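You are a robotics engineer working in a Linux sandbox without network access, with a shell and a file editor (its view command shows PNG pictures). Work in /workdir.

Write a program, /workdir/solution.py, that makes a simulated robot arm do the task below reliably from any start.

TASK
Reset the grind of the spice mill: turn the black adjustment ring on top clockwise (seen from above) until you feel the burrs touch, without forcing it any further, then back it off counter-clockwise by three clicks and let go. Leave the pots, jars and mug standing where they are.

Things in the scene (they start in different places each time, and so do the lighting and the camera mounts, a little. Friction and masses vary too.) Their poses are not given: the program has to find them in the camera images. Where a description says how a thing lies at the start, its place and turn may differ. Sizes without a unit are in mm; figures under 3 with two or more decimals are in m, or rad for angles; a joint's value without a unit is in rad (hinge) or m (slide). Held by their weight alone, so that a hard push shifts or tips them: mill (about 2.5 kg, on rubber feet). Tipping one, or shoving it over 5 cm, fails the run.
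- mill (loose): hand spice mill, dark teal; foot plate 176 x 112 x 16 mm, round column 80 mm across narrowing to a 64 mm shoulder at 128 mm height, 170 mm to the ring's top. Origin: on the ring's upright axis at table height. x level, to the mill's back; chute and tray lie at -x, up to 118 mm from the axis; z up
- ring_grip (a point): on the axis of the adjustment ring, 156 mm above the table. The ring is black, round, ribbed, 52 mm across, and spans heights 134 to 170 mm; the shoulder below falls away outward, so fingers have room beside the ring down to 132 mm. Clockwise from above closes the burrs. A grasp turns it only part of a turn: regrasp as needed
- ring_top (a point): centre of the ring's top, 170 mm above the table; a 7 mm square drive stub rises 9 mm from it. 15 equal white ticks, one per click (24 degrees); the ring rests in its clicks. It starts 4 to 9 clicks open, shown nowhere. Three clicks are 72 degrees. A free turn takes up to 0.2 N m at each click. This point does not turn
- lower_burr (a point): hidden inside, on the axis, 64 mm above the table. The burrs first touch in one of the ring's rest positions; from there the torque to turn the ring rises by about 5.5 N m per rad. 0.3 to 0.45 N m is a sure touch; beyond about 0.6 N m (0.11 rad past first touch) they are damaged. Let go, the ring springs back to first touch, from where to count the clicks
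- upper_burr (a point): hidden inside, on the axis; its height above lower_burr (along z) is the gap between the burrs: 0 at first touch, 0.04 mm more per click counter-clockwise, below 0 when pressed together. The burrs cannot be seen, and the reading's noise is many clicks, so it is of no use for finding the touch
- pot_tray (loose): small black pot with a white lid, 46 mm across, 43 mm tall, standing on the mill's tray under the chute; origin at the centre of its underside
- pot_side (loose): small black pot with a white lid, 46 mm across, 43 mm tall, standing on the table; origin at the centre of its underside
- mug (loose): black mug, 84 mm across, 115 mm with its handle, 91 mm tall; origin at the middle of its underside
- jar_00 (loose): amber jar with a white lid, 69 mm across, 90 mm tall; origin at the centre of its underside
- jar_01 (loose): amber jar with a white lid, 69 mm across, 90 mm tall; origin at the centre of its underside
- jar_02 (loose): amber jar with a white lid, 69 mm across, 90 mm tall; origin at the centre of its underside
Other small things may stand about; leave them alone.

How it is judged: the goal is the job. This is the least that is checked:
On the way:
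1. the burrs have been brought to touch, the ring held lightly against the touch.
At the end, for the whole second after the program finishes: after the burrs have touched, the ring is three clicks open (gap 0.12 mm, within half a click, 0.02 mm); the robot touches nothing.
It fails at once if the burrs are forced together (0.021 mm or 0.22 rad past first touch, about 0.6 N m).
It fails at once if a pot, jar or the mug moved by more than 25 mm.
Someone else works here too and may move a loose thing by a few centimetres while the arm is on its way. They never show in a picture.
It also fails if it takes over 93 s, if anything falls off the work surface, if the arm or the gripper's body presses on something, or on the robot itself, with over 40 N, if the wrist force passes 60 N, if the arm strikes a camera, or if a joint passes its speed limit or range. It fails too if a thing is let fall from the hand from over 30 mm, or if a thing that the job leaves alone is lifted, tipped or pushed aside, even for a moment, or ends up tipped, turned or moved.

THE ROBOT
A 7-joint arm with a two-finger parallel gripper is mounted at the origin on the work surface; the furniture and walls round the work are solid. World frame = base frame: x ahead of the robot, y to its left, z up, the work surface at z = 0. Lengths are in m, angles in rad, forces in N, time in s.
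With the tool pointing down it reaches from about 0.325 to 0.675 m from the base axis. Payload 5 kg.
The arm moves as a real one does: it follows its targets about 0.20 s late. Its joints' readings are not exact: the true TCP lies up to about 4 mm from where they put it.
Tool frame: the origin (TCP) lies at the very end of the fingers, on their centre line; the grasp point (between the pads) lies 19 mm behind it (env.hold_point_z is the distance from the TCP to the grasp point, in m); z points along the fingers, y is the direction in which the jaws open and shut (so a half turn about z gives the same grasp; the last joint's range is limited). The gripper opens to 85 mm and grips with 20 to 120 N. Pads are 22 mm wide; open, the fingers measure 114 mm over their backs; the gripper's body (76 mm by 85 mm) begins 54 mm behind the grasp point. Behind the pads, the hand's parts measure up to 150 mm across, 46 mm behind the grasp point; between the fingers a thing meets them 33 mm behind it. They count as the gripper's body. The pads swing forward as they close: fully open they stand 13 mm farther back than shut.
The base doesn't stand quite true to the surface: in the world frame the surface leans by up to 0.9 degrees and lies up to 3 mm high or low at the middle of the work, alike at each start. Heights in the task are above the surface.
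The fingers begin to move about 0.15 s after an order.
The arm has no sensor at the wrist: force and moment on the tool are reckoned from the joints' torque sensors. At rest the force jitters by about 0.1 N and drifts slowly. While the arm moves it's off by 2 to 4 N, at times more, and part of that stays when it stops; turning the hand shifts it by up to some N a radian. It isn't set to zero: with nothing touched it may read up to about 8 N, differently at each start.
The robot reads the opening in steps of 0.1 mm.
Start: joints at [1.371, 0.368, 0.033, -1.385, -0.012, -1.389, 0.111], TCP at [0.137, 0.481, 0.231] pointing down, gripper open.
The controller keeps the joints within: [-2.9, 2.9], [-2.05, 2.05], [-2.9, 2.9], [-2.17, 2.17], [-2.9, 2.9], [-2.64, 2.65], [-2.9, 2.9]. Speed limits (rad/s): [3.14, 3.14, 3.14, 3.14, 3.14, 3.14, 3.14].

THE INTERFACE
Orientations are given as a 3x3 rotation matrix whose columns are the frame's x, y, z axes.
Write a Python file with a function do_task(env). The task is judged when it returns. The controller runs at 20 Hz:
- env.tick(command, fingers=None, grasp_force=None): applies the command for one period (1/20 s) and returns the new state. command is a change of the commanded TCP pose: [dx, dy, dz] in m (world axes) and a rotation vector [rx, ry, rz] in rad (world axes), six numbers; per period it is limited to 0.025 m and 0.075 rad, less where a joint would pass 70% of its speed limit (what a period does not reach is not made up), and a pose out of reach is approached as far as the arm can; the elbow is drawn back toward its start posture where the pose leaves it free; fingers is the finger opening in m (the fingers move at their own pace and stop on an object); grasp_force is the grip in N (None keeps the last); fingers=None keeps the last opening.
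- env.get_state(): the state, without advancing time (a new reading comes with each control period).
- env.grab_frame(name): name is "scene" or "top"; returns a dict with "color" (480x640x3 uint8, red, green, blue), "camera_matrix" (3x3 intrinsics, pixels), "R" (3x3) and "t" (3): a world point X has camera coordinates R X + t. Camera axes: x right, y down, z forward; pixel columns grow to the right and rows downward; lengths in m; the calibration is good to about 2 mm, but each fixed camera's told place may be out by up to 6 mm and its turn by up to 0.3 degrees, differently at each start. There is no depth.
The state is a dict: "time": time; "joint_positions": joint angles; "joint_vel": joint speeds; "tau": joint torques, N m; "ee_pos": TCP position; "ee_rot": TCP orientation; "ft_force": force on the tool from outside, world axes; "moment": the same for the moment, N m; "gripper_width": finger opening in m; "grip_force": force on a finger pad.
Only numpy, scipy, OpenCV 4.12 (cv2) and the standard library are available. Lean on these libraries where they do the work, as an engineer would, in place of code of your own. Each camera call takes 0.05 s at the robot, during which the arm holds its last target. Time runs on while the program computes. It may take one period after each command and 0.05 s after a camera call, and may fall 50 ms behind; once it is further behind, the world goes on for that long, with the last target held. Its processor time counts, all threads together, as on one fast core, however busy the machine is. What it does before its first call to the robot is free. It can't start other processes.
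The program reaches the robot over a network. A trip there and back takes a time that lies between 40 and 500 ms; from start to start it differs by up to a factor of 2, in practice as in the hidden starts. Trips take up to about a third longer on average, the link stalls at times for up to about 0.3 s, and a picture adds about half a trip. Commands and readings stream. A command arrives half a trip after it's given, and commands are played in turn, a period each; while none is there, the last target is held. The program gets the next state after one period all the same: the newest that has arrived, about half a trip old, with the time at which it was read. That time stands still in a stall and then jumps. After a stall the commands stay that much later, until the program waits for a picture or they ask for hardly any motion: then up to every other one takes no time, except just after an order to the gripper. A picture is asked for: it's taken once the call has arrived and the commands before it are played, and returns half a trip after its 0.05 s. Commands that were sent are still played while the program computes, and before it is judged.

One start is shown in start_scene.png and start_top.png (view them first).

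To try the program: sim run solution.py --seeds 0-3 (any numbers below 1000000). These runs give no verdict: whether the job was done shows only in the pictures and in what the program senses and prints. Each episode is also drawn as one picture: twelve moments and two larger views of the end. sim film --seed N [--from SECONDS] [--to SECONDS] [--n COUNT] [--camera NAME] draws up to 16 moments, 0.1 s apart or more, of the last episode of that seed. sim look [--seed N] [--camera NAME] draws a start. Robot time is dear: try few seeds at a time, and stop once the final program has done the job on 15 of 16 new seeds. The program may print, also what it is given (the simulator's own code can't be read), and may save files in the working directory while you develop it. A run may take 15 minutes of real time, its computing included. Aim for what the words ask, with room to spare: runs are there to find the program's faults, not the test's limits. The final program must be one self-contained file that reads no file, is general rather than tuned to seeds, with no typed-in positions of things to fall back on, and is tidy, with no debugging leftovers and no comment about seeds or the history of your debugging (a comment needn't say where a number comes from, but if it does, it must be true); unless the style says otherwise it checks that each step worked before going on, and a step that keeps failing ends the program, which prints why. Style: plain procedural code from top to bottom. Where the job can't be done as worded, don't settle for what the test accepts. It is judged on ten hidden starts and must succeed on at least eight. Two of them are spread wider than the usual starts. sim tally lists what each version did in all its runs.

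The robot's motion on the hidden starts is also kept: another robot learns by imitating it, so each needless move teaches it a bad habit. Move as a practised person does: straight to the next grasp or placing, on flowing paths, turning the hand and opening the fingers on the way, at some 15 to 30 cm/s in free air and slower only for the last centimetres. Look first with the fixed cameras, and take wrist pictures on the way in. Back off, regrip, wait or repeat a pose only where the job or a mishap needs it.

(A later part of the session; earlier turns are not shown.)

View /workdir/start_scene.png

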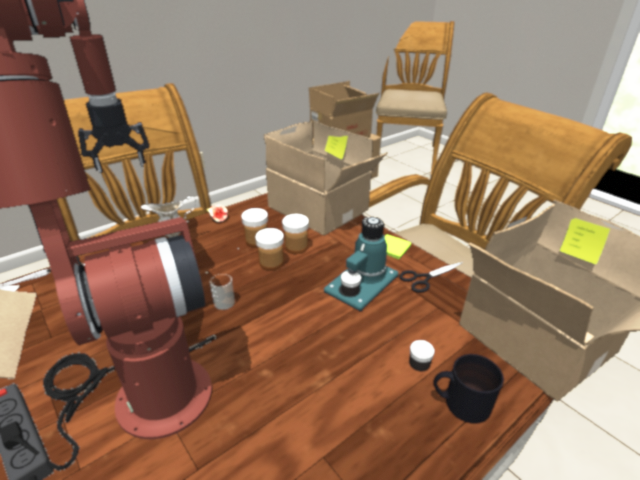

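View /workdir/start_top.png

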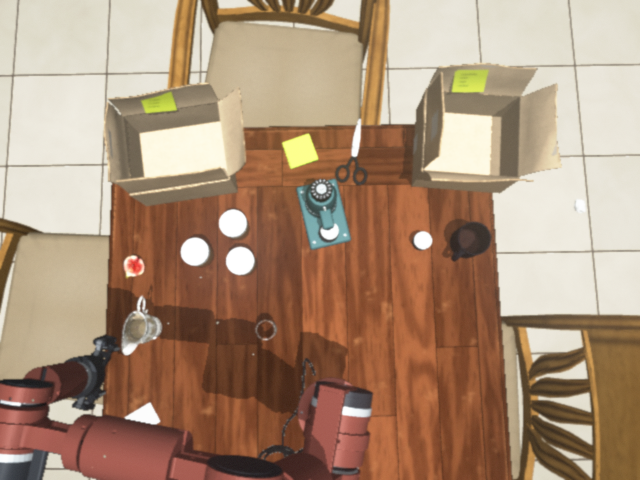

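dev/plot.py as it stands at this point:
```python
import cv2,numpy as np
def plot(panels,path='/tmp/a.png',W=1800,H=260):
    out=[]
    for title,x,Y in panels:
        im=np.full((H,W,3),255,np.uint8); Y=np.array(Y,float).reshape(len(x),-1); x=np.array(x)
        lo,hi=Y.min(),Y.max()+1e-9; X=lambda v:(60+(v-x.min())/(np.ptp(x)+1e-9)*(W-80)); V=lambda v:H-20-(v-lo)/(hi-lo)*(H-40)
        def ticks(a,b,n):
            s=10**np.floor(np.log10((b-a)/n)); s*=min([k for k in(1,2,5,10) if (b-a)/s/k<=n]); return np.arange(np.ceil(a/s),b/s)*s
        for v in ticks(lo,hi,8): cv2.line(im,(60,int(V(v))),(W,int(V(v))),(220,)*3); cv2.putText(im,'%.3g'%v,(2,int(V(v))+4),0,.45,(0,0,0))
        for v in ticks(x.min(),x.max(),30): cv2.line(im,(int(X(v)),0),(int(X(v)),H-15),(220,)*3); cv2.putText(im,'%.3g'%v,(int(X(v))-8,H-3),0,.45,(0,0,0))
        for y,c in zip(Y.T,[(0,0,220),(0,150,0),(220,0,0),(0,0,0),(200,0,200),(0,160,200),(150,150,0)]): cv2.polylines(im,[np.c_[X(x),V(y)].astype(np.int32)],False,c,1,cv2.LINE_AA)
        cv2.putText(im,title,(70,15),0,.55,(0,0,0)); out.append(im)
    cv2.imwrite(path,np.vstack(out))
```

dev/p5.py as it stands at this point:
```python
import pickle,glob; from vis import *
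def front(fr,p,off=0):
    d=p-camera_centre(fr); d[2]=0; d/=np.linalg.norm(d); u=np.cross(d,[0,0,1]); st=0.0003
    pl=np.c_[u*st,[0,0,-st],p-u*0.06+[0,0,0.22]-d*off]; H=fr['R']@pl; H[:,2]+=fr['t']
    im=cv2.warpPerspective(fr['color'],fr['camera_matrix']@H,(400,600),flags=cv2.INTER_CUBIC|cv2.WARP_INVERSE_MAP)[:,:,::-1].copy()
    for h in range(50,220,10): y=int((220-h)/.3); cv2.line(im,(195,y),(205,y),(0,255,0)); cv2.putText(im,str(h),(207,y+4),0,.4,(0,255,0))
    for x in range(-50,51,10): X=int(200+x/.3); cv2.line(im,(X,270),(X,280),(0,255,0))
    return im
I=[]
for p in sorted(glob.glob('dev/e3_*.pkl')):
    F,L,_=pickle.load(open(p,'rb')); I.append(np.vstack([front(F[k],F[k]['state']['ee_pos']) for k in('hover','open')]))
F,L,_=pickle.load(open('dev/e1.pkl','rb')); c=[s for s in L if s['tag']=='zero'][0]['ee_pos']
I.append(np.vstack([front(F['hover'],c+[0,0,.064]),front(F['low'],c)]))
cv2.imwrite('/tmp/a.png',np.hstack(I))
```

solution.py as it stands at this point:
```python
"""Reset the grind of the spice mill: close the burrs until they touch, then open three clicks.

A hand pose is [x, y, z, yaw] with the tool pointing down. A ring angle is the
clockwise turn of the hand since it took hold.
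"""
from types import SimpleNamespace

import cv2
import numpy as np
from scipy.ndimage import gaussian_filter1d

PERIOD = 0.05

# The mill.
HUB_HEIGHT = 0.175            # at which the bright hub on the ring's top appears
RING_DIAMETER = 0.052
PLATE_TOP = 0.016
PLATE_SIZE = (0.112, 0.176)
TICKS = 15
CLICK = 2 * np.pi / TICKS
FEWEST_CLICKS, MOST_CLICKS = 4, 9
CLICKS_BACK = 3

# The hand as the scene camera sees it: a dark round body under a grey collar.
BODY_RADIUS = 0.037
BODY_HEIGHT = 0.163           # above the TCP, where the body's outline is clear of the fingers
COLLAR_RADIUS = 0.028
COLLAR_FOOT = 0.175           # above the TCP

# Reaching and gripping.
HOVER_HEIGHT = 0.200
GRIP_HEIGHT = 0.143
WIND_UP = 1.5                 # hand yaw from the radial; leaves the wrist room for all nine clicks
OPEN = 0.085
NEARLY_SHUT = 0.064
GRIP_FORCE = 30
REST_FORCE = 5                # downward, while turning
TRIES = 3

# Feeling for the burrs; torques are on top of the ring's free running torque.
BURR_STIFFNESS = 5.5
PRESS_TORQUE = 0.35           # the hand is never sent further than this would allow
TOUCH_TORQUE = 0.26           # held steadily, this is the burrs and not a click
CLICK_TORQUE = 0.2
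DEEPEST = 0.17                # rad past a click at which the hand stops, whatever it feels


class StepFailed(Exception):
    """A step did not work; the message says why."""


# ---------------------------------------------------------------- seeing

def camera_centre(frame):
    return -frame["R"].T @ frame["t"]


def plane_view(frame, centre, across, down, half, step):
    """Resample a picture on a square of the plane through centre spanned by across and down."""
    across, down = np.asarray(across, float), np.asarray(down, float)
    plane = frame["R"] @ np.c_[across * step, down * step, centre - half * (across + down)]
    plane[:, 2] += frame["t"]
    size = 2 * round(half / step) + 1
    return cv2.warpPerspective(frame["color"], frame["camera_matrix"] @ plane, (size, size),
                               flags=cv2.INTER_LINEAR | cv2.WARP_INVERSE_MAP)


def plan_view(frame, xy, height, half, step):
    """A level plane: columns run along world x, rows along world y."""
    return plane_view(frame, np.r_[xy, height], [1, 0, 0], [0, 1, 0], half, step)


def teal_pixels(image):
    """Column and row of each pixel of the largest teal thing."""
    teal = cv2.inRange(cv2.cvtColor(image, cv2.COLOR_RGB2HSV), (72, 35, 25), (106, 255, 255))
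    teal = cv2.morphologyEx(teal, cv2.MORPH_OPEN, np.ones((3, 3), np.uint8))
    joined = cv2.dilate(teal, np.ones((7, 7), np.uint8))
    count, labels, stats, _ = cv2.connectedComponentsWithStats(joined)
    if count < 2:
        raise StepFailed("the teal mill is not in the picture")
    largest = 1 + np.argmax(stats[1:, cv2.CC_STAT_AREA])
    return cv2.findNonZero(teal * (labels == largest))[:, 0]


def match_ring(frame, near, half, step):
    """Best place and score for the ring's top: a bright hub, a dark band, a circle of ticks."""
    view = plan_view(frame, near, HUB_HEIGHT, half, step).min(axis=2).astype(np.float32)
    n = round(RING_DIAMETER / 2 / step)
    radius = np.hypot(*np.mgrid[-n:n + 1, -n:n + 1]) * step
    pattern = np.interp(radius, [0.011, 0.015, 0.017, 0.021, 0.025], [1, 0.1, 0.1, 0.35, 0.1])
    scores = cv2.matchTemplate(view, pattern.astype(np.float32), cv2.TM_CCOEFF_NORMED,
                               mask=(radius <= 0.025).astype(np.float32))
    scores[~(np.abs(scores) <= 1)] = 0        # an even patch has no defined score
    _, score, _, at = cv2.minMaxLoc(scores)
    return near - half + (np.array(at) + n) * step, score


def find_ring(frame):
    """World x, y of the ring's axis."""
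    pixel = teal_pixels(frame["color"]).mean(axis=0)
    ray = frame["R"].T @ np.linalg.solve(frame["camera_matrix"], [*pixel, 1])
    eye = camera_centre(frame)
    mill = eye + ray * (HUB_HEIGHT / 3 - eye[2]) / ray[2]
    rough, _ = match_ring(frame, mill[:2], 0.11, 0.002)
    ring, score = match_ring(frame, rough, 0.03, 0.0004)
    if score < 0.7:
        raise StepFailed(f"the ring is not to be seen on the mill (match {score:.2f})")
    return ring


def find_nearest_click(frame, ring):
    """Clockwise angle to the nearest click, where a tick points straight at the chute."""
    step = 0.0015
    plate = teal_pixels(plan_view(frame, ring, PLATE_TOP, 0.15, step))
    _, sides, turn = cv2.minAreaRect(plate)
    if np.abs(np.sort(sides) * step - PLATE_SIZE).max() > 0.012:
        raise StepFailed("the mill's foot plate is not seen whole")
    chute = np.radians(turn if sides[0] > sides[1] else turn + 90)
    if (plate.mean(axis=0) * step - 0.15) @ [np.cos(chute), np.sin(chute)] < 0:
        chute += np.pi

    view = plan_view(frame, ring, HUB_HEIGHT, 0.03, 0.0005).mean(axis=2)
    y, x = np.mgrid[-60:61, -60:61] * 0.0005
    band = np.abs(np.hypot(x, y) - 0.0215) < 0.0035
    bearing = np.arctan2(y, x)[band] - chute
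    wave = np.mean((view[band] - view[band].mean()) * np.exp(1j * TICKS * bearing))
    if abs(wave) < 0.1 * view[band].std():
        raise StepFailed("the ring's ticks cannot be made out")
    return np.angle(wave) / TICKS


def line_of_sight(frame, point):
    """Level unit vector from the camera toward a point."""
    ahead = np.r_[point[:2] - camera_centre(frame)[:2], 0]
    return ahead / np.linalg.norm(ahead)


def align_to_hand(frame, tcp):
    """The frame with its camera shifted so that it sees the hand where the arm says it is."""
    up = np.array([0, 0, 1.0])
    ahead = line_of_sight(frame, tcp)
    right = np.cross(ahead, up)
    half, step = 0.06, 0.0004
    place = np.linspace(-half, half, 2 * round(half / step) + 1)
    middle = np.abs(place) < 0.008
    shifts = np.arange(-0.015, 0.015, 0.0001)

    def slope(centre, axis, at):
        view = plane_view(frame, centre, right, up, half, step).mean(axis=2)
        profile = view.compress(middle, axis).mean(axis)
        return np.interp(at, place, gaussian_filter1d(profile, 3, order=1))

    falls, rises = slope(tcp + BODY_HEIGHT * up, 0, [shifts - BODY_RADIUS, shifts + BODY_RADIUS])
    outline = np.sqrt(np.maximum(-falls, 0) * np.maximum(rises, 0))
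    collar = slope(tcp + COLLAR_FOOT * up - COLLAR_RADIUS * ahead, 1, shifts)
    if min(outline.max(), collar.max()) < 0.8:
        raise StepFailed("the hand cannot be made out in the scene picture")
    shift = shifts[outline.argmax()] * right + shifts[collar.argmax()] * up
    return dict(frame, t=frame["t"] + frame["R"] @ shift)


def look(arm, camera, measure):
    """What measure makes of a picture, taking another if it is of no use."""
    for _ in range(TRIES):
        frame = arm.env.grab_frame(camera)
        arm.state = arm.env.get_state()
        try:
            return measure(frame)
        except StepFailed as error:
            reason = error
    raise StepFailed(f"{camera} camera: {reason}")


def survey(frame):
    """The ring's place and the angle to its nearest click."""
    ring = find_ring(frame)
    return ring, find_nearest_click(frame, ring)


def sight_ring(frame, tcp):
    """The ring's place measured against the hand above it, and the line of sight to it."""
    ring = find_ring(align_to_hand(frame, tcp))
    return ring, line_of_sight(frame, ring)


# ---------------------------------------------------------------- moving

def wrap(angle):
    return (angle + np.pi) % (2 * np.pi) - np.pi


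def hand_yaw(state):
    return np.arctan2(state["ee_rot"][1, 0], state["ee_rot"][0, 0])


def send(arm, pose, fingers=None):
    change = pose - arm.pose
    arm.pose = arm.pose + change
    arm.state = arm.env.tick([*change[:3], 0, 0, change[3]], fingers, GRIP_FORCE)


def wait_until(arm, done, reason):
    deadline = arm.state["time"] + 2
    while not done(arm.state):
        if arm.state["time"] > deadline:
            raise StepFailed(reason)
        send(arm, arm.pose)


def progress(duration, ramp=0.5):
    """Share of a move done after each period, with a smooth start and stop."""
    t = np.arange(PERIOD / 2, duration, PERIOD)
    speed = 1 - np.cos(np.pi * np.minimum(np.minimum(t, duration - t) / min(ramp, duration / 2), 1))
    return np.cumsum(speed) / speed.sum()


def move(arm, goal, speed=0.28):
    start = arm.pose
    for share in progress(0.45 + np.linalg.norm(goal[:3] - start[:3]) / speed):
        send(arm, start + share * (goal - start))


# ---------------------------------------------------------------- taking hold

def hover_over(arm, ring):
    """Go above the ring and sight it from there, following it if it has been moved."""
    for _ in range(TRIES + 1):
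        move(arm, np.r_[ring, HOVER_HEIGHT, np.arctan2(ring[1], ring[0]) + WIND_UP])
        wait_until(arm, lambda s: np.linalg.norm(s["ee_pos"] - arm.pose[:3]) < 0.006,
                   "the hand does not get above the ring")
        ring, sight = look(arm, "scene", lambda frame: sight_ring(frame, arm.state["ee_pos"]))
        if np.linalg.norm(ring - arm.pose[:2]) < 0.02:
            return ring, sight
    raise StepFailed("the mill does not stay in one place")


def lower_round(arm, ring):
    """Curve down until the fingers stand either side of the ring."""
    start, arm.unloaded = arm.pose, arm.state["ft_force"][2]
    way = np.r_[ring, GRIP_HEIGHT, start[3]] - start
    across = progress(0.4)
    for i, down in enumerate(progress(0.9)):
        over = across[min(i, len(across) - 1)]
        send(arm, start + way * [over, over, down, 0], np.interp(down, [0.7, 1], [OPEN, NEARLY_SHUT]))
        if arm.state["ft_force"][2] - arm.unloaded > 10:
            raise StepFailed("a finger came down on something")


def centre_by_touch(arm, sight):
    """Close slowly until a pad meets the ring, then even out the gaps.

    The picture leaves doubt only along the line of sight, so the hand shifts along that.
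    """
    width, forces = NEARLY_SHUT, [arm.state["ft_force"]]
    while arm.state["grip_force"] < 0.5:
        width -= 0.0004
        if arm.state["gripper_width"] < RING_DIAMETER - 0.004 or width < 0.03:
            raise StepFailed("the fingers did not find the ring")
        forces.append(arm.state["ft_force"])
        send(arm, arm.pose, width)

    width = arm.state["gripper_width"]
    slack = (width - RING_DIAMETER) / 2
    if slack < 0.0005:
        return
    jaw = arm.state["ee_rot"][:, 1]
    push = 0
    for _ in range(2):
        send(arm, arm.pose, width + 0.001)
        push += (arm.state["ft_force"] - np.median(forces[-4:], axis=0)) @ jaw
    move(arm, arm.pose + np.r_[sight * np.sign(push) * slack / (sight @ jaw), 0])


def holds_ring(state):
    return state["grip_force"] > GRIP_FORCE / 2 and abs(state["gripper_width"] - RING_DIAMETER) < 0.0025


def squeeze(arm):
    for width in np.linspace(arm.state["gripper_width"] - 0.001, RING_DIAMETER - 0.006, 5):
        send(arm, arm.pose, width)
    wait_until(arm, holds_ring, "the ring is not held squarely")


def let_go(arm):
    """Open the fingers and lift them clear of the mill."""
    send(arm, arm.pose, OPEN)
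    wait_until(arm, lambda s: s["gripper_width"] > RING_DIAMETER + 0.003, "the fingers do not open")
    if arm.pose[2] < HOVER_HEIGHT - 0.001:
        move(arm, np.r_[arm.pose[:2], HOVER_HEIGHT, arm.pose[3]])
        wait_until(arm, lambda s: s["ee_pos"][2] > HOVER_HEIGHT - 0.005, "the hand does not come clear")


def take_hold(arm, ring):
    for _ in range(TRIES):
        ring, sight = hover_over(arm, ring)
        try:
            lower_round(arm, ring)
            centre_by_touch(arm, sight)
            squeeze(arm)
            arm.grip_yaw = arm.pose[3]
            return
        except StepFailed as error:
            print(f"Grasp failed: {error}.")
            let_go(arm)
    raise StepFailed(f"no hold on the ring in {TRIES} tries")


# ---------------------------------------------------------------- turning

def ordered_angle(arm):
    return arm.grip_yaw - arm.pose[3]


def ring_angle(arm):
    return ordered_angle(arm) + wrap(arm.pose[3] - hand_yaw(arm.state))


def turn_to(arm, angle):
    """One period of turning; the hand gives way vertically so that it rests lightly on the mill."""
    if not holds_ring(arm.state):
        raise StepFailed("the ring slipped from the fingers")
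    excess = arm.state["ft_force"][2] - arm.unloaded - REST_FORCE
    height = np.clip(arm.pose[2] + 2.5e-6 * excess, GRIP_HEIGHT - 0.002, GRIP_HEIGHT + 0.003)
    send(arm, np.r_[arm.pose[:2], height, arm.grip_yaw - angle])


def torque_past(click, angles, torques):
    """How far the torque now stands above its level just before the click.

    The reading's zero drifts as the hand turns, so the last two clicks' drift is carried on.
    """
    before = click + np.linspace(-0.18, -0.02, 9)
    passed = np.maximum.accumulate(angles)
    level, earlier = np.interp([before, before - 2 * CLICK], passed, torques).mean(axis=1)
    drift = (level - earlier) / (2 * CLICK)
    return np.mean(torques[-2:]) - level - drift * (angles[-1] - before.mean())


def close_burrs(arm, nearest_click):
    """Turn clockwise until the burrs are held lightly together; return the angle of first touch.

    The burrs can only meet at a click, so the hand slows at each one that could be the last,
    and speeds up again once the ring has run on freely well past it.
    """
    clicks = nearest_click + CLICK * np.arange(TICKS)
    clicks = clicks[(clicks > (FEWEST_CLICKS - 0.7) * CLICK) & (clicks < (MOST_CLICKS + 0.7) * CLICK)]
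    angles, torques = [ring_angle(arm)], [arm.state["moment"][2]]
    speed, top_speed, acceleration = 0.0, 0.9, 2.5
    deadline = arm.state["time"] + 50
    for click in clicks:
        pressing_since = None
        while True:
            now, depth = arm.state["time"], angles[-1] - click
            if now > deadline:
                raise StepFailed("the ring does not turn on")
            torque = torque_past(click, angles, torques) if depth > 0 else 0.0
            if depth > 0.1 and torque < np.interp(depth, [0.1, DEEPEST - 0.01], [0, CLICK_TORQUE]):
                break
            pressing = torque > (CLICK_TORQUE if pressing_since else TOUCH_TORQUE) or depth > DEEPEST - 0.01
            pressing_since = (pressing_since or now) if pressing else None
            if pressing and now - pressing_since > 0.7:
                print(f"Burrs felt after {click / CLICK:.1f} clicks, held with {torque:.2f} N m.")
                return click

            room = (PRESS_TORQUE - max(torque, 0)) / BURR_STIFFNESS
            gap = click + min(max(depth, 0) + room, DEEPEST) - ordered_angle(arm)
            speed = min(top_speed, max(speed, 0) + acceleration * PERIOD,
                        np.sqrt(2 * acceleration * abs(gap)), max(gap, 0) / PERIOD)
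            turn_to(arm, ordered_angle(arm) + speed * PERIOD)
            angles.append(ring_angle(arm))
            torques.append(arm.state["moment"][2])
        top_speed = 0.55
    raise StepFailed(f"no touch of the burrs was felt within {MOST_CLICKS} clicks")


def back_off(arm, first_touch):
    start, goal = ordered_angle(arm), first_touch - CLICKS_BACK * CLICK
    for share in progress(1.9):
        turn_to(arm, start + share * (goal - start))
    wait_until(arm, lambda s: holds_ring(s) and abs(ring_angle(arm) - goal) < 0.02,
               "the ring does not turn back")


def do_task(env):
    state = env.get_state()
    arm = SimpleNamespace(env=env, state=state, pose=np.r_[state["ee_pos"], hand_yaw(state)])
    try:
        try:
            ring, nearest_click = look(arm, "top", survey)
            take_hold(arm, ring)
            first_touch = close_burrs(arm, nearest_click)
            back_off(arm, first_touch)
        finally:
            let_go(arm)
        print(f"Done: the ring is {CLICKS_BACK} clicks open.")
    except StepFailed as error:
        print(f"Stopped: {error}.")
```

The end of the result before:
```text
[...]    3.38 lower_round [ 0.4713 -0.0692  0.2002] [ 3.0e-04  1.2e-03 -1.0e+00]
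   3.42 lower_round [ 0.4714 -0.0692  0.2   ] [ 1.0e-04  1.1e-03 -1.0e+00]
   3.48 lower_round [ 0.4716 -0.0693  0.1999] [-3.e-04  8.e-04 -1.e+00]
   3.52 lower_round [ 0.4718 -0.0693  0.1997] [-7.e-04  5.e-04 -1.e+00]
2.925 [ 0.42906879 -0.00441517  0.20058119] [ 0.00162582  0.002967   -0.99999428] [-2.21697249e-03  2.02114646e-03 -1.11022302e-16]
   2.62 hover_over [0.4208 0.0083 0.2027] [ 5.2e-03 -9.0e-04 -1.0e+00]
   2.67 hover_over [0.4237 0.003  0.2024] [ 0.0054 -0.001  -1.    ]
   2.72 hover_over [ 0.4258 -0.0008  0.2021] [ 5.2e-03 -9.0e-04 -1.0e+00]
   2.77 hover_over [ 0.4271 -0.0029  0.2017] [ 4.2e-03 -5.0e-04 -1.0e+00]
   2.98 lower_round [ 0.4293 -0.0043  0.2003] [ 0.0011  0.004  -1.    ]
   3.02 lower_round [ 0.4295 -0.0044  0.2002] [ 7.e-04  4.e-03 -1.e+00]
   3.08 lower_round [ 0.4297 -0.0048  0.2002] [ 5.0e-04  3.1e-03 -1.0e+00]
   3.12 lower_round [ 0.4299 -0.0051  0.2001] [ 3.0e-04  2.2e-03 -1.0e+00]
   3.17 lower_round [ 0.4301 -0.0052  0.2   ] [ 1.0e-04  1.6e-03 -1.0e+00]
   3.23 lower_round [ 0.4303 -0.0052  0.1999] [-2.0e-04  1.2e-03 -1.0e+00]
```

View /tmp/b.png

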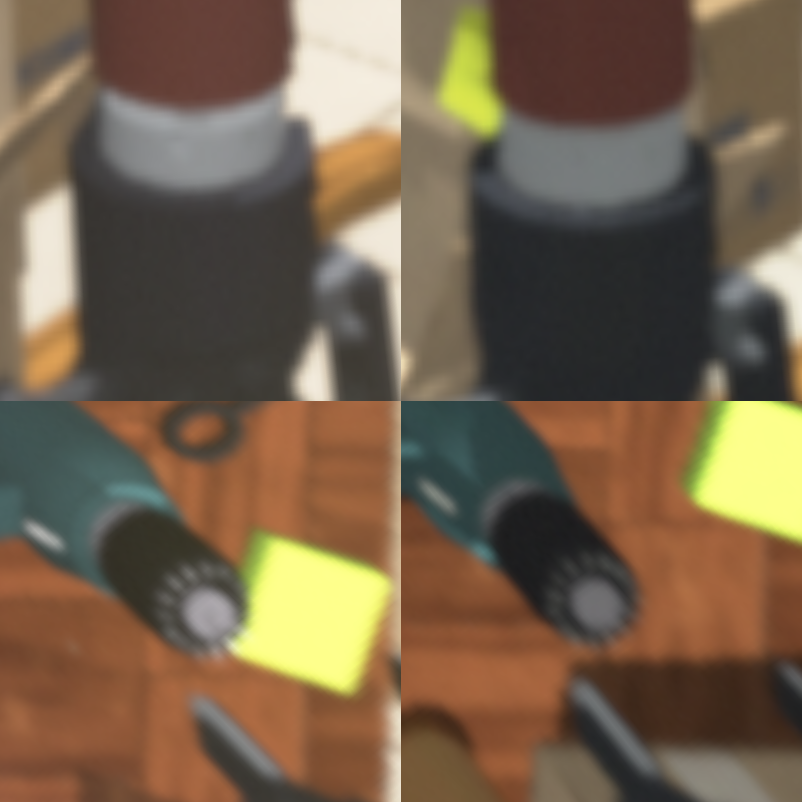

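```bash
cd /workdir; cat > dev/p10.py <<'E'
import pickle,glob; from plot import *
np.set_printoptions(linewidth=200,suppress=True,precision=3)
P=[]
for p in sorted(glob.glob('dev/e[23]_*.pkl'))+glob.glob('dev/runs/*'):
    F,L,_=pickle.load(open(p,'rb'))
    A=lambda k:np.array([s[k] for s in L]); t=A('time'); q=A('joint_positions'); m=A('moment')[:,2]; tau=A('tau')[:,6]
    dq=np.abs(np.diff(q[:,6]))/0.05; dm=np.diff(m); ok=np.abs(np.diff(t)-0.05)<0.01
    print(p)
    for a,b in((0,.02),(.02,.1),(.1,.3),(.3,.7),(.7,1.5)):
        k=ok&(dq>=a)&(dq<b)
        if k.sum()>8:
            k2=k[1:]&k[:-1]; k4=k2[2:]&k2[:-2]
            print('  v',a,b,k.sum(),'rms d1 %.3f d2 %.3f d4 %.3f'%(dm[k].std(),(m[2:]-m[:-2])[k2].std(),(m[4:]-m[:-4])[k4].std() if k4.any() else 0),'D %.3f'%(dm[k].var()/dq[k].mean()/.05),'mad d(tau-m) %.3f'%(1.48*np.median(np.abs(np.diff(tau-m)[k]))),np.corrcoef(np.diff(np.c_[m,A('ft_force'),A('moment')[:,:2]],axis=0)[k].T)[0,1:])
    if '28404' in p or 'e2_50' in p: P+=[(p,t,m),('v',t,A('joint_vel')[:,6])]
plot(P)
E
python3 dev/p10.py
```

View /tmp/a.png

```text
dev/e2_50476.pkl
  v 0 0.02 37 rms d1 0.014 d2 0.015 d4 0.021 D 0.380 mad d(tau-m) 0.036 [-0.398 -0.096  0.267  0.382  0.177]
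  v 0.02 0.1 72 rms d1 0.018 d2 0.025 d4 0.031 D 0.141 mad d(tau-m) 0.025 [-0.402  0.368  0.069  0.077  0.196]
  v 0.1 0.3 41 rms d1 0.028 d2 0.038 d4 0.045 D 0.081 mad d(tau-m) 0.067 [-0.328  0.272 -0.147 -0.166  0.147]
  v 0.3 0.7 187 rms d1 0.033 d2 0.042 d4 0.053 D 0.039 mad d(tau-m) 0.015 [-0.05   0.426 -0.004  0.189 -0.089]
  v 0.7 1.5 120 rms d1 0.046 d2 0.055 d4 0.064 D 0.042 mad d(tau-m) 0.021 [-0.243  0.415 -0.233  0.071  0.135]
dev/e2_59070.pkl
  v 0 0.02 34 rms d1 0.011 d2 0.010 d4 0.009 D 0.264 mad d(tau-m) 0.035 [ 0.154  0.081 -0.301  0.218 -0.243]
  v 0.02 0.1 76 rms d1 0.014 d2 0.017 d4 0.018 D 0.093 mad d(tau-m) 0.023 [-0.205 -0.092 -0.007 -0.093  0.275]
  v 0.1 0.3 38 rms d1 0.019 d2 0.023 d4 0.015 D 0.038 mad d(tau-m) 0.065 [-0.184 -0.218 -0.255 -0.265  0.179]
  v 0.3 0.7 189 rms d1 0.023 d2 0.028 d4 0.035 D 0.018 mad d(tau-m) 0.018 [-0.344  0.052  0.118  0.069  0.355]
  v 0.7 1.5 120 rms d1 0.029 d2 0.038 d4 0.051 D 0.017 mad d(tau-m) 0.021 [-0.418  0.058  0.08   0.076  0.379]
dev/e3_50476.pkl
  v 0 0.02 277 rms d1 0.014 d2 0.017 d4 0.020 D 0.542 mad d(tau-m) 0.017 [-0.106 -0.142 -0.056 -0.066 -0.012]
  v 0.02 0.1 99 rms d1 0.015 d2 0.015 d4 0.019 D 0.098 mad d(tau-m) 0.020 [-0.17   0.107  0.013  0.112  0.041]
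  v 0.1 0.3 240 rms d1 0.021 d2 0.031 d4 0.043 D 0.050 mad d(tau-m) 0.019 [-0.032  0.247 -0.094 -0.027 -0.009]
  v 0.3 0.7 75 rms d1 0.041 d2 0.051 d4 0.068 D 0.064 mad d(tau-m) 0.022 [-0.263  0.274  0.103  0.035  0.086]
  v 0.7 1.5 111 rms d1 0.052 d2 0.063 d4 0.067 D 0.053 mad d(tau-m) 0.020 [-0.817  0.221 -0.137 -0.069  0.478]
dev/e3_59070.pkl
  v 0 0.02 276 rms d1 0.014 d2 0.016 d4 0.022 D 0.472 mad d(tau-m) 0.018 [ 0.026 -0.153  0.021 -0.149 -0.047]
  v 0.02 0.1 119 rms d1 0.012 d2 0.016 d4 0.018 D 0.061 mad d(tau-m) 0.025 [ 0.089 -0.137  0.196 -0.135 -0.045]
  v 0.1 0.3 151 rms d1 0.016 d2 0.022 d4 0.033 D 0.034 mad d(tau-m) 0.021 [-0.202 -0.034 -0.003  0.045  0.208]
  v 0.3 0.7 76 rms d1 0.027 d2 0.038 d4 0.061 D 0.029 mad d(tau-m) 0.017 [-0.293 -0.216  0.149 -0.108  0.328]
  v 0.7 1.5 110 rms d1 0.031 d2 0.036 d4 0.044 D 0.019 mad d(tau-m) 0.025 [-0.211 -0.681  0.152 -0.612  0.261]
dev/e3_61198.pkl
  v 0 0.02 295 rms d1 0.015 d2 0.020 d4 0.025 D 0.642 mad d(tau-m) 0.016 [ 0.01   0.185 -0.074  0.071 -0.152]
  v 0.02 0.1 94 rms d1 0.016 d2 0.020 d4 0.027 D 0.098 mad d(tau-m) 0.022 [-0.047  0.043  0.038  0.003 -0.041]
  v 0.1 0.3 270 rms d1 0.022 d2 0.029 d4 0.039 D 0.057 mad d(tau-m) 0.028 [0.195 0.063 0.05  0.021 0.046]
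  v 0.3 0.7 77 rms d1 0.035 d2 0.050 d4 0.061 D 0.047 mad d(tau-m) 0.018 [-0.046  0.551  0.008 -0.387 -0.001]
  v 0.7 1.5 108 rms d1 0.044 d2 0.053 d4 0.062 D 0.039 mad d(tau-m) 0.026 [-0.184  0.769 -0.048 -0.545  0.007]
dev/runs/28404.pkl
  v 0 0.02 75 rms d1 0.050 d2 0.060 d4 0.070 D 5.369 mad d(tau-m) 0.017 [ 0.224  0.222 -0.072  0.02  -0.193]
  v 0.02 0.1 45 rms d1 0.036 d2 0.042 d4 0.055 D 0.699 mad d(tau-m) 0.018 [ 0.423 -0.175  0.122 -0.201 -0.474]
  v 0.1 0.3 32 rms d1 0.061 d2 0.074 d4 0.128 D 0.404 mad d(tau-m) 0.073 [ 0.452 -0.222  0.023 -0.158 -0.427]
  v 0.3 0.7 42 rms d1 0.113 d2 0.136 d4 0.121 D 0.483 mad d(tau-m) 0.038 [ 0.467  0.26  -0.004  0.23  -0.33 ]
  v 0.7 1.5 90 rms d1 0.080 d2 0.098 d4 0.128 D 0.152 mad d(tau-m) 0.023 [ 0.619  0.199 -0.162  0.273 -0.491]
dev/runs/53180.pkl
  v 0 0.02 93 rms d1 0.015 d2 0.018 d4 0.024 D 0.506 mad d(tau-m) 0.016 [-0.188  0.36   0.16   0.211  0.172]
  v 0.02 0.1 29 rms d1 0.023 d2 0.028 d4 0.034 D 0.254 mad d(tau-m) 0.049 [ 0.623  0.512 -0.618  0.617 -0.646]
  v 0.1 0.3 78 rms d1 0.020 d2 0.028 d4 0.041 D 0.042 mad d(tau-m) 0.050 [0.009 0.337 0.188 0.274 0.093]
  v 0.3 0.7 72 rms d1 0.031 d2 0.041 d4 0.027 D 0.038 mad d(tau-m) 0.039 [0.012 0.245 0.028 0.092 0.011]
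  v 0.7 1.5 95 rms d1 0.034 d2 0.037 d4 0.047 D 0.026 mad d(tau-m) 0.027 [-0.08   0.437 -0.014  0.25   0.073]
```

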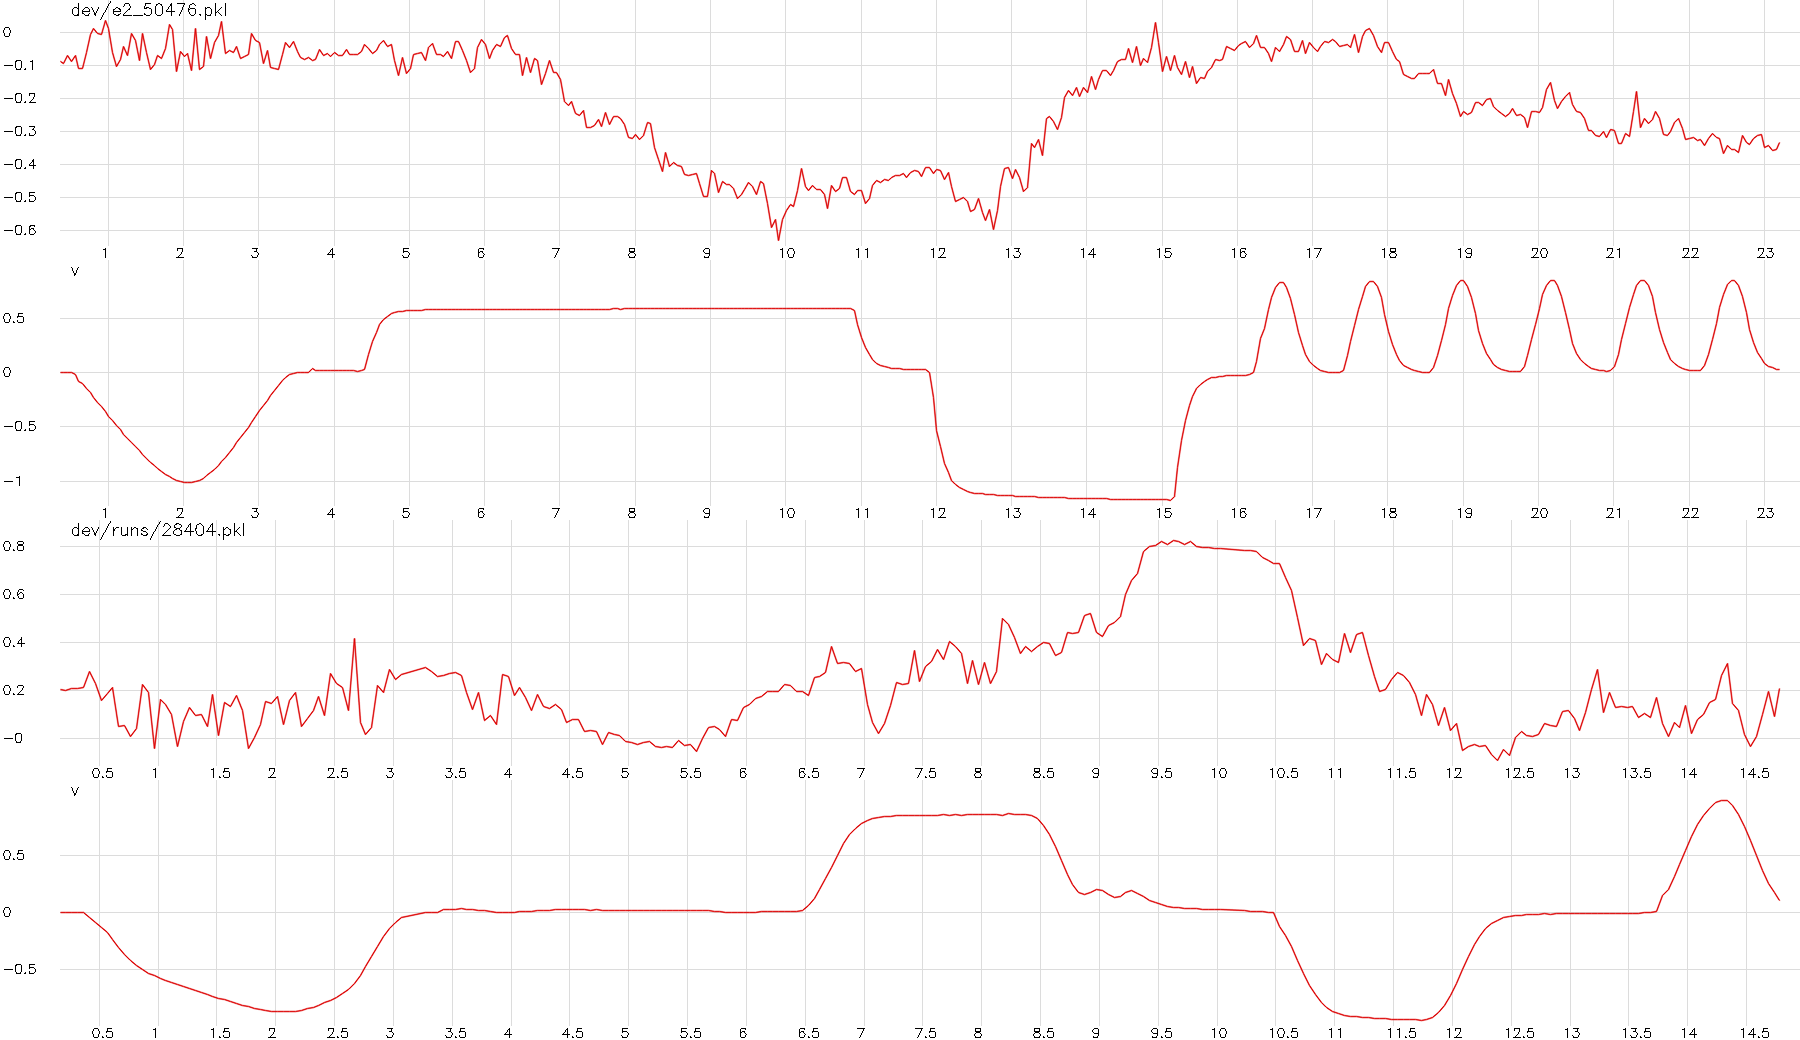

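```bash
cd /workdir; python3 - <<'E'
import re
s=open('solution.py').read()
def cut(a,b,new):
    global s
    i=s.index(a); j=s.index(b,i); s=s[:i]+new+s[j:]
cut("def teal_pixels","def find_nearest_click",'''def teal_mask(image):
    teal = cv2.inRange(cv2.cvtColor(image, cv2.COLOR_RGB2HSV), (68, 35, 25), (104, 255, 255))
    return cv2.morphologyEx(teal, cv2.MORPH_OPEN, np.ones((3, 3), np.uint8))


def mill_pixels(image):
    """Column and row of each pixel of the largest teal thing."""
    teal = teal_mask(image)
    count, labels, stats, _ = cv2.connectedComponentsWithStats(cv2.dilate(teal, np.ones((7, 7), np.uint8)))
    if count < 2:
        raise StepFailed("the teal mill is not in the picture")
    largest = 1 + np.argmax(stats[1:, cv2.CC_STAT_AREA])
    return cv2.findNonZero(teal * (labels == largest))[:, 0]


def correlate(image, pattern, mask=None):
    """How well the pattern matches when centred on each pixel of the image."""
    image = np.pad(np.float32(image), len(pattern) // 2, mode="edge")
    scores = cv2.matchTemplate(image, np.float32(pattern), cv2.TM_CCOEFF_NORMED, mask=mask)
    return np.where(np.abs(scores) < 1, scores, 0)      # an even patch has no defined score


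def hub_scores(view, step):
    """Match of a plan view to the ring's top: a bright hub inside a dark band."""
    n = round(0.02 / step)
    radius = np.hypot(*np.mgrid[-n:n + 1, -n:n + 1]) * step
    return correlate(view.min(axis=2), np.interp(radius, [0.011, 0.015], [1, 0]), np.float32(radius < 0.019))


def column_scores(view, step, to_camera):
    """Match of a plan view to the teal column as it shows beneath the ring."""
    n = round(0.09 / step)
    pattern = np.zeros((2 * n + 1, 2 * n + 1), np.uint8)
    for height in np.arange(PLATE_TOP, HUB_HEIGHT, 0.004):
        drop = HUB_HEIGHT - height
        shrink = to_camera[2] / (to_camera[2] + drop)
        centre = n + (1 - shrink) * to_camera[:2] / step
        radius = shrink * np.interp(height, [0.105, SHOULDER, SHOULDER + 0.001], [0.04, 0.032, 0.026])
        cv2.circle(pattern, np.int32(centre.round()), round(radius / step), int(height <= SHOULDER), -1)
    return correlate(teal_mask(view), pattern)


def find_ring(frame):
    """World x, y of the ring's axis."""
    pixel = mill_pixels(frame["color"]).mean(axis=0)
    ray = frame["R"].T @ np.linalg.solve(frame["camera_matrix"], [*pixel, 1])
    eye = camera_centre(frame)
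    mill = (eye + ray * (SHOULDER / 2 - eye[2]) / ray[2])[:2]

    half, step = 0.16, 0.002
    view = plan_view(frame, mill, HUB_HEIGHT, half, step)
    column = column_scores(view, step, eye - np.r_[mill, HUB_HEIGHT])
    _, _, _, at = cv2.minMaxLoc(np.maximum(column, 0) * hub_scores(view, step))
    rough = mill - half + np.array(at) * step

    half, step, border = 0.026, 0.0004, 50
    hub = hub_scores(plan_view(frame, rough, HUB_HEIGHT, half, step), step)
    _, score, _, fine = cv2.minMaxLoc(hub[border:-border, border:-border])
    if score < 0.5 or column[at[::-1]] < 0.2:
        raise StepFailed("the ring is not to be seen on the mill")
    return rough - half + (np.array(fine) + border) * step


''')
s=s.replace("teal_pixels","mill_pixels").replace("PLATE_TOP = 0.016\n","SHOULDER = 0.128\nPLATE_TOP = 0.016\n")
s=s.replace("def align_to_hand(frame, tcp):","def align_to_hand(frame, state):").replace('''    up = np.array([0, 0, 1.0])
''','''    tcp, up = state["ee_pos"], -state["ee_rot"][:, 2]
''').replace("def sight_ring(frame, tcp)","def sight_ring(frame, state)").replace("align_to_hand(frame, tcp)","align_to_hand(frame, state)").replace('sight_ring(frame, arm.state["ee_pos"])','sight_ring(frame, arm.state)')
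cut("def move(","# ------",'''def move(arm, goal, speed=0.28):
    start = arm.pose
    for share in progress(0.45 + np.linalg.norm(goal[:3] - start[:3]) / speed):
        send(arm, start + share * (goal - start))


def swoop(start, goal, across_time, down_time, duration):
    """Poses along a path that starts out level and ends straight downward."""
    count = round(duration / PERIOD)
    across = np.r_[progress(across_time), np.ones(count)][:count]
    down = np.r_[np.zeros(count), progress(down_time)][-count:]
    return start + np.c_[across, across, down, across] * (goal - start)


''')
cut("def hover_over","def centre_by_touch",'''def hover_over(arm, ring):
    """Go above the ring and sight it from there, following it if it has been moved."""
    for _ in range(TRIES + 1):
        goal = np.r_[ring, HOVER_HEIGHT, np.arctan2(ring[1], ring[0]) + WIND_UP]
        duration = 0.5 + np.linalg.norm(ring - arm.pose[:2]) / TRAVEL_SPEED
        for pose in swoop(arm.pose, goal, duration, min(duration, 1.0), duration + 0.25):
            send(arm, pose)
        wait_until(arm, lambda s: np.linalg.norm(s["ee_pos"][:2] - goal[:2]) < 0.001,
                   "the hand does not get above the ring")
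        ring, sight = look(arm, "scene", lambda frame: sight_ring(frame, arm.state))
        if np.linalg.norm(ring - goal[:2]) < 0.02:
            return ring, sight
    raise StepFailed("the mill does not stay in one place")


def lower_round(arm, ring):
    """Curve down until the fingers stand either side of the ring."""
    arm.unloaded = arm.state["ft_force"][2]
    for pose in swoop(arm.pose, np.r_[ring, GRIP_HEIGHT, arm.pose[3]], 0.4, 0.9, 0.9):
        send(arm, pose, np.interp(pose[2] - GRIP_HEIGHT, [0, 0.015], [NEARLY_SHUT, OPEN]))
        if arm.state["ft_force"][2] - arm.unloaded > 12:
            raise StepFailed("a finger came down on something")


''')
s=s.replace("goal, speed=0.28):","goal):").replace("start[:3]) / speed)","start[:3]) / TRAVEL_SPEED)").replace("HOVER_HEIGHT = 0.200\n","TRAVEL_SPEED = 0.28\nHOVER_HEIGHT = 0.200\n")
s=s.replace('["grip_force"] < 0.5','["grip_force"] < 0.15').replace("width -= 0.0004","width -= 0.00035").replace("REST_FORCE = 5                #","REST_FORCE = 12               #")
cut("# Feeling for the burrs;","class StepFailed",'''# Feeling for the burrs; torques are on top of the ring's free running torque.
STIFFEST_RISE = 5.5           # N m per rad; limits how far the hand is sent ahead of what it has felt
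USUAL_RISE = 2.5              # N m per rad of the hand's turn, as felt at the wrist
RISE_START = 0.02             # rad past the click
PRESS_TORQUE = 0.35           # the press never aims above this
TOUCH_TORQUE = 0.26           # from here on the ring counts as pressed
FREE_DEPTH = 0.12             # rad past a click before it may count as free
DEEPEST = 0.165               # rad past a click at which the hand stops while in doubt
PRESSES = 5


''')
cut("def turn_to","def back_off",'''def turn_to(arm, angle):
    """One period of turning. The hand follows the ring sideways and rests lightly on the mill."""
    if not holds_ring(arm.state):
        raise StepFailed("the ring slipped from the fingers")
    sideways = 0.08 * (arm.state["ee_pos"] - arm.pose[:3])[:2]
    upward = 2e-6 * (arm.state["ft_force"][2] - arm.unloaded - REST_FORCE)
    give = np.clip(arm.pose[:3] + np.r_[sideways, upward] - arm.grip[:3], -GIVE, GIVE)
    send(arm, arm.grip + np.r_[give, -angle])
    arm.felt.append([ring_angle(arm), arm.state["moment"][2], *arm.state["joint_positions"]])


def turn_smoothly(arm, goal, duration):
    start = ordered_angle(arm)
    for share in progress(duration):
        turn_to(arm, start + share * (goal - start))


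def fit_rise(felt, click, noise):
    """The rise of torque past a click as a share of the burrs' usual rise, and its standard error.

    A generalised least-squares fit, in which all else in the reading is part of the covariance.
    """
    felt = np.array(felt)
    felt = felt[felt[:, 0] > click - 2.3 * CLICK]
    felt = felt[::-(1 + len(felt) // 150)][::-1]
    depth, torque = felt[:, 0] - click, felt[:, 1]
    travel = np.r_[0, np.cumsum(np.linalg.norm(np.diff(felt[:, 2:], axis=0), axis=1))]
    forward = np.gradient(depth) > -0.001
    phase_apart = np.abs(wrap(TICKS * np.subtract.outer(depth, depth))) / TICKS
    covariance = (1 + 0.2 ** 2 * np.outer(depth, depth)       # a zero that shifts as the hand turns
                  + 0.08 ** 2 * np.outer(forward, forward)    # the ring's friction
                  + 0.03 ** 2 * np.exp(-phase_apart / 0.04)   # the clicks, all alike
                  + noise ** 2 * np.exp(-np.abs(np.subtract.outer(travel, travel)) / 0.1)
                  + 0.012 ** 2 * np.eye(len(depth)))
    shape = USUAL_RISE * np.maximum(depth - RISE_START, 0)
    weights = np.linalg.solve(covariance, shape)
    return weights @ torque / (weights @ shape), (weights @ shape) ** -0.5


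def press_past(arm, click, top_speed):
    """Turn past a click until the ring clearly runs on or has been held pressed for a moment.

    Returns the fitted rise and whether it settles the matter.
    """
    acceleration = 2.5
    pressed_since, deadline = None, arm.state["time"] + 12
    while arm.state["time"] < deadline:
        now, depth = arm.state["time"], ring_angle(arm) - click
        rise, error = fit_rise(arm.felt, click, arm.noise) if depth > RISE_START + 0.005 else (0, np.inf)
        if depth > FREE_DEPTH and rise < min(0.35, 1 - 3.6 * error):
            return rise, True
        torque = max(rise, 0) * USUAL_RISE * max(depth - RISE_START, 0)
        if torque > TOUCH_TORQUE or depth > DEEPEST - 0.01:
            pressed_since = pressed_since or now
        elif torque < TOUCH_TORQUE - 0.05:
            pressed_since = None
        if pressed_since and now - pressed_since > 0.7:
            return rise, rise > max(0.55, 3.8 * error)

        reach = min(max(depth, 0) + (PRESS_TORQUE - torque) / STIFFEST_RISE, DEEPEST)
        gap = max(click + reach - ordered_angle(arm), 0)
        arm.speed = min(top_speed, arm.speed + acceleration * PERIOD,
                        np.sqrt(2 * acceleration * gap), gap / PERIOD)
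        turn_to(arm, ordered_angle(arm) + arm.speed * PERIOD)
    raise StepFailed("the ring does not turn on")


def close_burrs(arm, nearest_click):
    """Turn clockwise until the burrs are held lightly together; return the angle of first touch.

    The burrs can only meet at a click, so the hand slows at each one that could be the last.
    Where the reading is too noisy to tell, it eases off and presses again.
    """
    clicks = nearest_click + CLICK * np.arange(TICKS)
    clicks = clicks[(clicks > (FEWEST_CLICKS - 0.7) * CLICK) & (clicks < (MOST_CLICKS + 0.7) * CLICK)]
    for click in clicks:
        rise, sure = press_past(arm, click, 0.9 if click == clicks[0] else 0.55)
        for _ in range(PRESSES - 1):
            if sure:
                break
            turn_smoothly(arm, click - 0.08, 0.5)
            wait_until(arm, lambda _: ring_angle(arm) < click, "the ring does not turn back")
            rise, sure = press_past(arm, click, 0.55)
        if rise > 0.5:
            print(f"The burrs touch after {click / CLICK:.1f} clicks.")
            return click
    raise StepFailed(f"no touch of the burrs was felt within {MOST_CLICKS} clicks")


''')
cut("    start, goal = ordered_angle(arm), first","    wait_until(arm, lambda s: holds_ring(s) and",'''    goal = first_touch - CLICKS_BACK * CLICK
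    turn_smoothly(arm, goal, 1.9)
''')
s=s.replace("arm.grip_yaw = arm.pose[3]","arm.grip = arm.pose").replace("arm.grip_yaw","arm.grip[3]").replace("TRIES = 3\n","GIVE = np.array([0.006, 0.006, 0.003])    # how far the hand may follow the ring\nTRIES = 3\n")
s=s.replace('''fingers, GRIP_FORCE)
''','''fingers, GRIP_FORCE)
    arm.history.append(arm.state)
''')
s=s.replace('''def ordered_angle''','''def torque_noise(states):
    """How much the torque reading wanders, judged from the fast part of the way to the mill."""
    torques = {s["time"]: s["moment"][2] for s in states if np.linalg.norm(s["joint_vel"]) > 0.25}
    return max(1.1 * np.std(list(torques.values())), 0.025)


def ordered_angle''')
cut("    arm = SimpleNamespace","    try:\n        try",'''    arm = SimpleNamespace(
        env=env, state=state, history=[],
        pose=np.r_[state["ee_pos"], hand_yaw(state)],   # as last ordered
        grip=None,                                      # the pose in which the ring was gripped
        unloaded=None, noise=None,                      # of the vertical force; of the torque
        speed=0.0, felt=[])                             # of the turn; its angles, torques and joints
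''')
s=s.replace("            first_touch = close","            arm.noise = torque_noise(arm.history)\n            first_touch = close")
open('solution.py','w').write(s)
E
cat > dev/p11.py <<'E'
import pickle,glob,sys,time; sys.path.insert(0,'.'); from solution import *
np.set_printoptions(linewidth=200,suppress=True,precision=4)
for p in sorted(glob.glob('dev/e3_*.pkl'))+glob.glob('dev/runs/*'):
    F,L,I=pickle.load(open(p,'rb'))
    if 'e3' in p: y0=I; fr=[f for k,f in F.items() if k not in('low','grip')]; go='go'; tg='turn'
    else: y0=I['squeeze'][2][3]; fr=F; go='hover_over'; tg='close_burrs'
    t=time.process_time(); print(p,[find_ring(f) for f in fr],(time.process_time()-t)/len(fr))
    ph=survey(fr[0])[1]; nz=torque_noise([s for s in L if s['tag']==go]); print(' phase',ph/CLICK,'noise',nz)
    felt=np.array([[(y0-hand_yaw(s)+1)%(2*np.pi)-1,s['moment'][2],*s['joint_positions']] for s in L if s['tag']==tg])
    for k in range(3,10):
        c=ph+k*CLICK
        if c>felt[-1,0]: break
        print('  ',k,['%.2f+-%.2f'%fit_rise(felt[felt[:,0]<c+d],c,nz) for d in(.09,.125,.165)])
E
python3 dev/p11.py
```

```text
dev/e3_50476.pkl [array([0.4898, 0.0271]), array([0.4956, 0.0193]), array([0.4963, 0.0185]), array([0.4947, 0.0181]), array([0.4942, 0.0186])] 0.02475066760000002
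 phase 0.016397505596133708 noise 0.06983136643635643
   3 ['-0.28+-0.46', '-0.30+-0.34', '-0.25+-0.24']
   4 ['0.27+-0.45', '0.34+-0.32', '0.12+-0.25']
   5 ['-0.73+-0.45', '-0.75+-0.32', '-0.50+-0.25']
   6 ['-0.41+-0.44', '-0.16+-0.31', '-0.07+-0.25']
   7 ['1.15+-0.43', '1.01+-0.32', '1.05+-0.25']
dev/e3_59070.pkl [array([ 0.483 , -0.0172]), array([ 0.4828, -0.0152]), array([ 0.4818, -0.0164]), array([ 0.4814, -0.0163]), array([ 0.4815, -0.0162])] 0.022937679200000005
 phase -0.2551264137770869 noise 0.02529011574600355
   3 ['0.20+-0.33', '-0.02+-0.15', '0.00+-0.12']
   4 ['-0.24+-0.19', '-0.15+-0.14', '-0.12+-0.10']
   5 ['0.72+-0.19', '0.89+-0.13', '0.93+-0.10']
dev/e3_61198.pkl [array([0.4661, 0.0658]), array([0.4572, 0.0682]), array([0.4571, 0.0681]), array([0.4567, 0.0667]), array([0.4584, 0.0685])] 0.02297032800000003
 phase 0.2676088730471317 noise 0.060115045689396546
   3 ['0.29+-0.38', '0.27+-0.28', '0.25+-0.22']
   4 ['0.27+-0.40', '0.06+-0.29', '0.05+-0.21']
   5 ['-0.21+-0.39', '-0.13+-0.29', '-0.17+-0.21']
   6 ['0.15+-0.38', '-0.12+-0.28', '-0.06+-0.21']
   7 ['0.53+-0.39', '1.12+-0.27', '1.06+-0.27']
dev/runs/28404.pkl [array([ 0.4717, -0.0697]), array([ 0.4752, -0.0622]), array([ 0.4754, -0.0587]), array([ 0.4722, -0.0704]), array([ 0.4769, -0.0617])] 0.023446152399999986
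 phase 0.010733302726019307 noise 0.09916732991093354
   3 ['0.11+-0.82', '-0.10+-0.49', '-0.23+-0.35']
   4 ['0.42+-0.63', '1.10+-0.46', '1.36+-0.37']
dev/runs/53180.pkl [array([ 0.4304, -0.0061]), array([ 0.4273, -0.0022]), array([ 0.4272, -0.0091]), array([ 0.4306, -0.0126]), array([ 0.4285, -0.0075])] 0.025868982400000018
 phase 0.12563409135348225 noise 0.025190482608044674
   3 ['0.29+-0.36', '0.05+-0.18', '-0.05+-0.12']
   4 ['0.26+-0.22', '0.11+-0.14', '0.03+-0.11']
   5 ['-0.18+-0.20', '-0.16+-0.14', '-0.06+-0.11']
   6 ['-0.24+-0.19', '-0.13+-0.13', '0.00+-0.10']
   7 ['0.61+-0.20', '0.71+-0.13', '0.72+-0.10']
```

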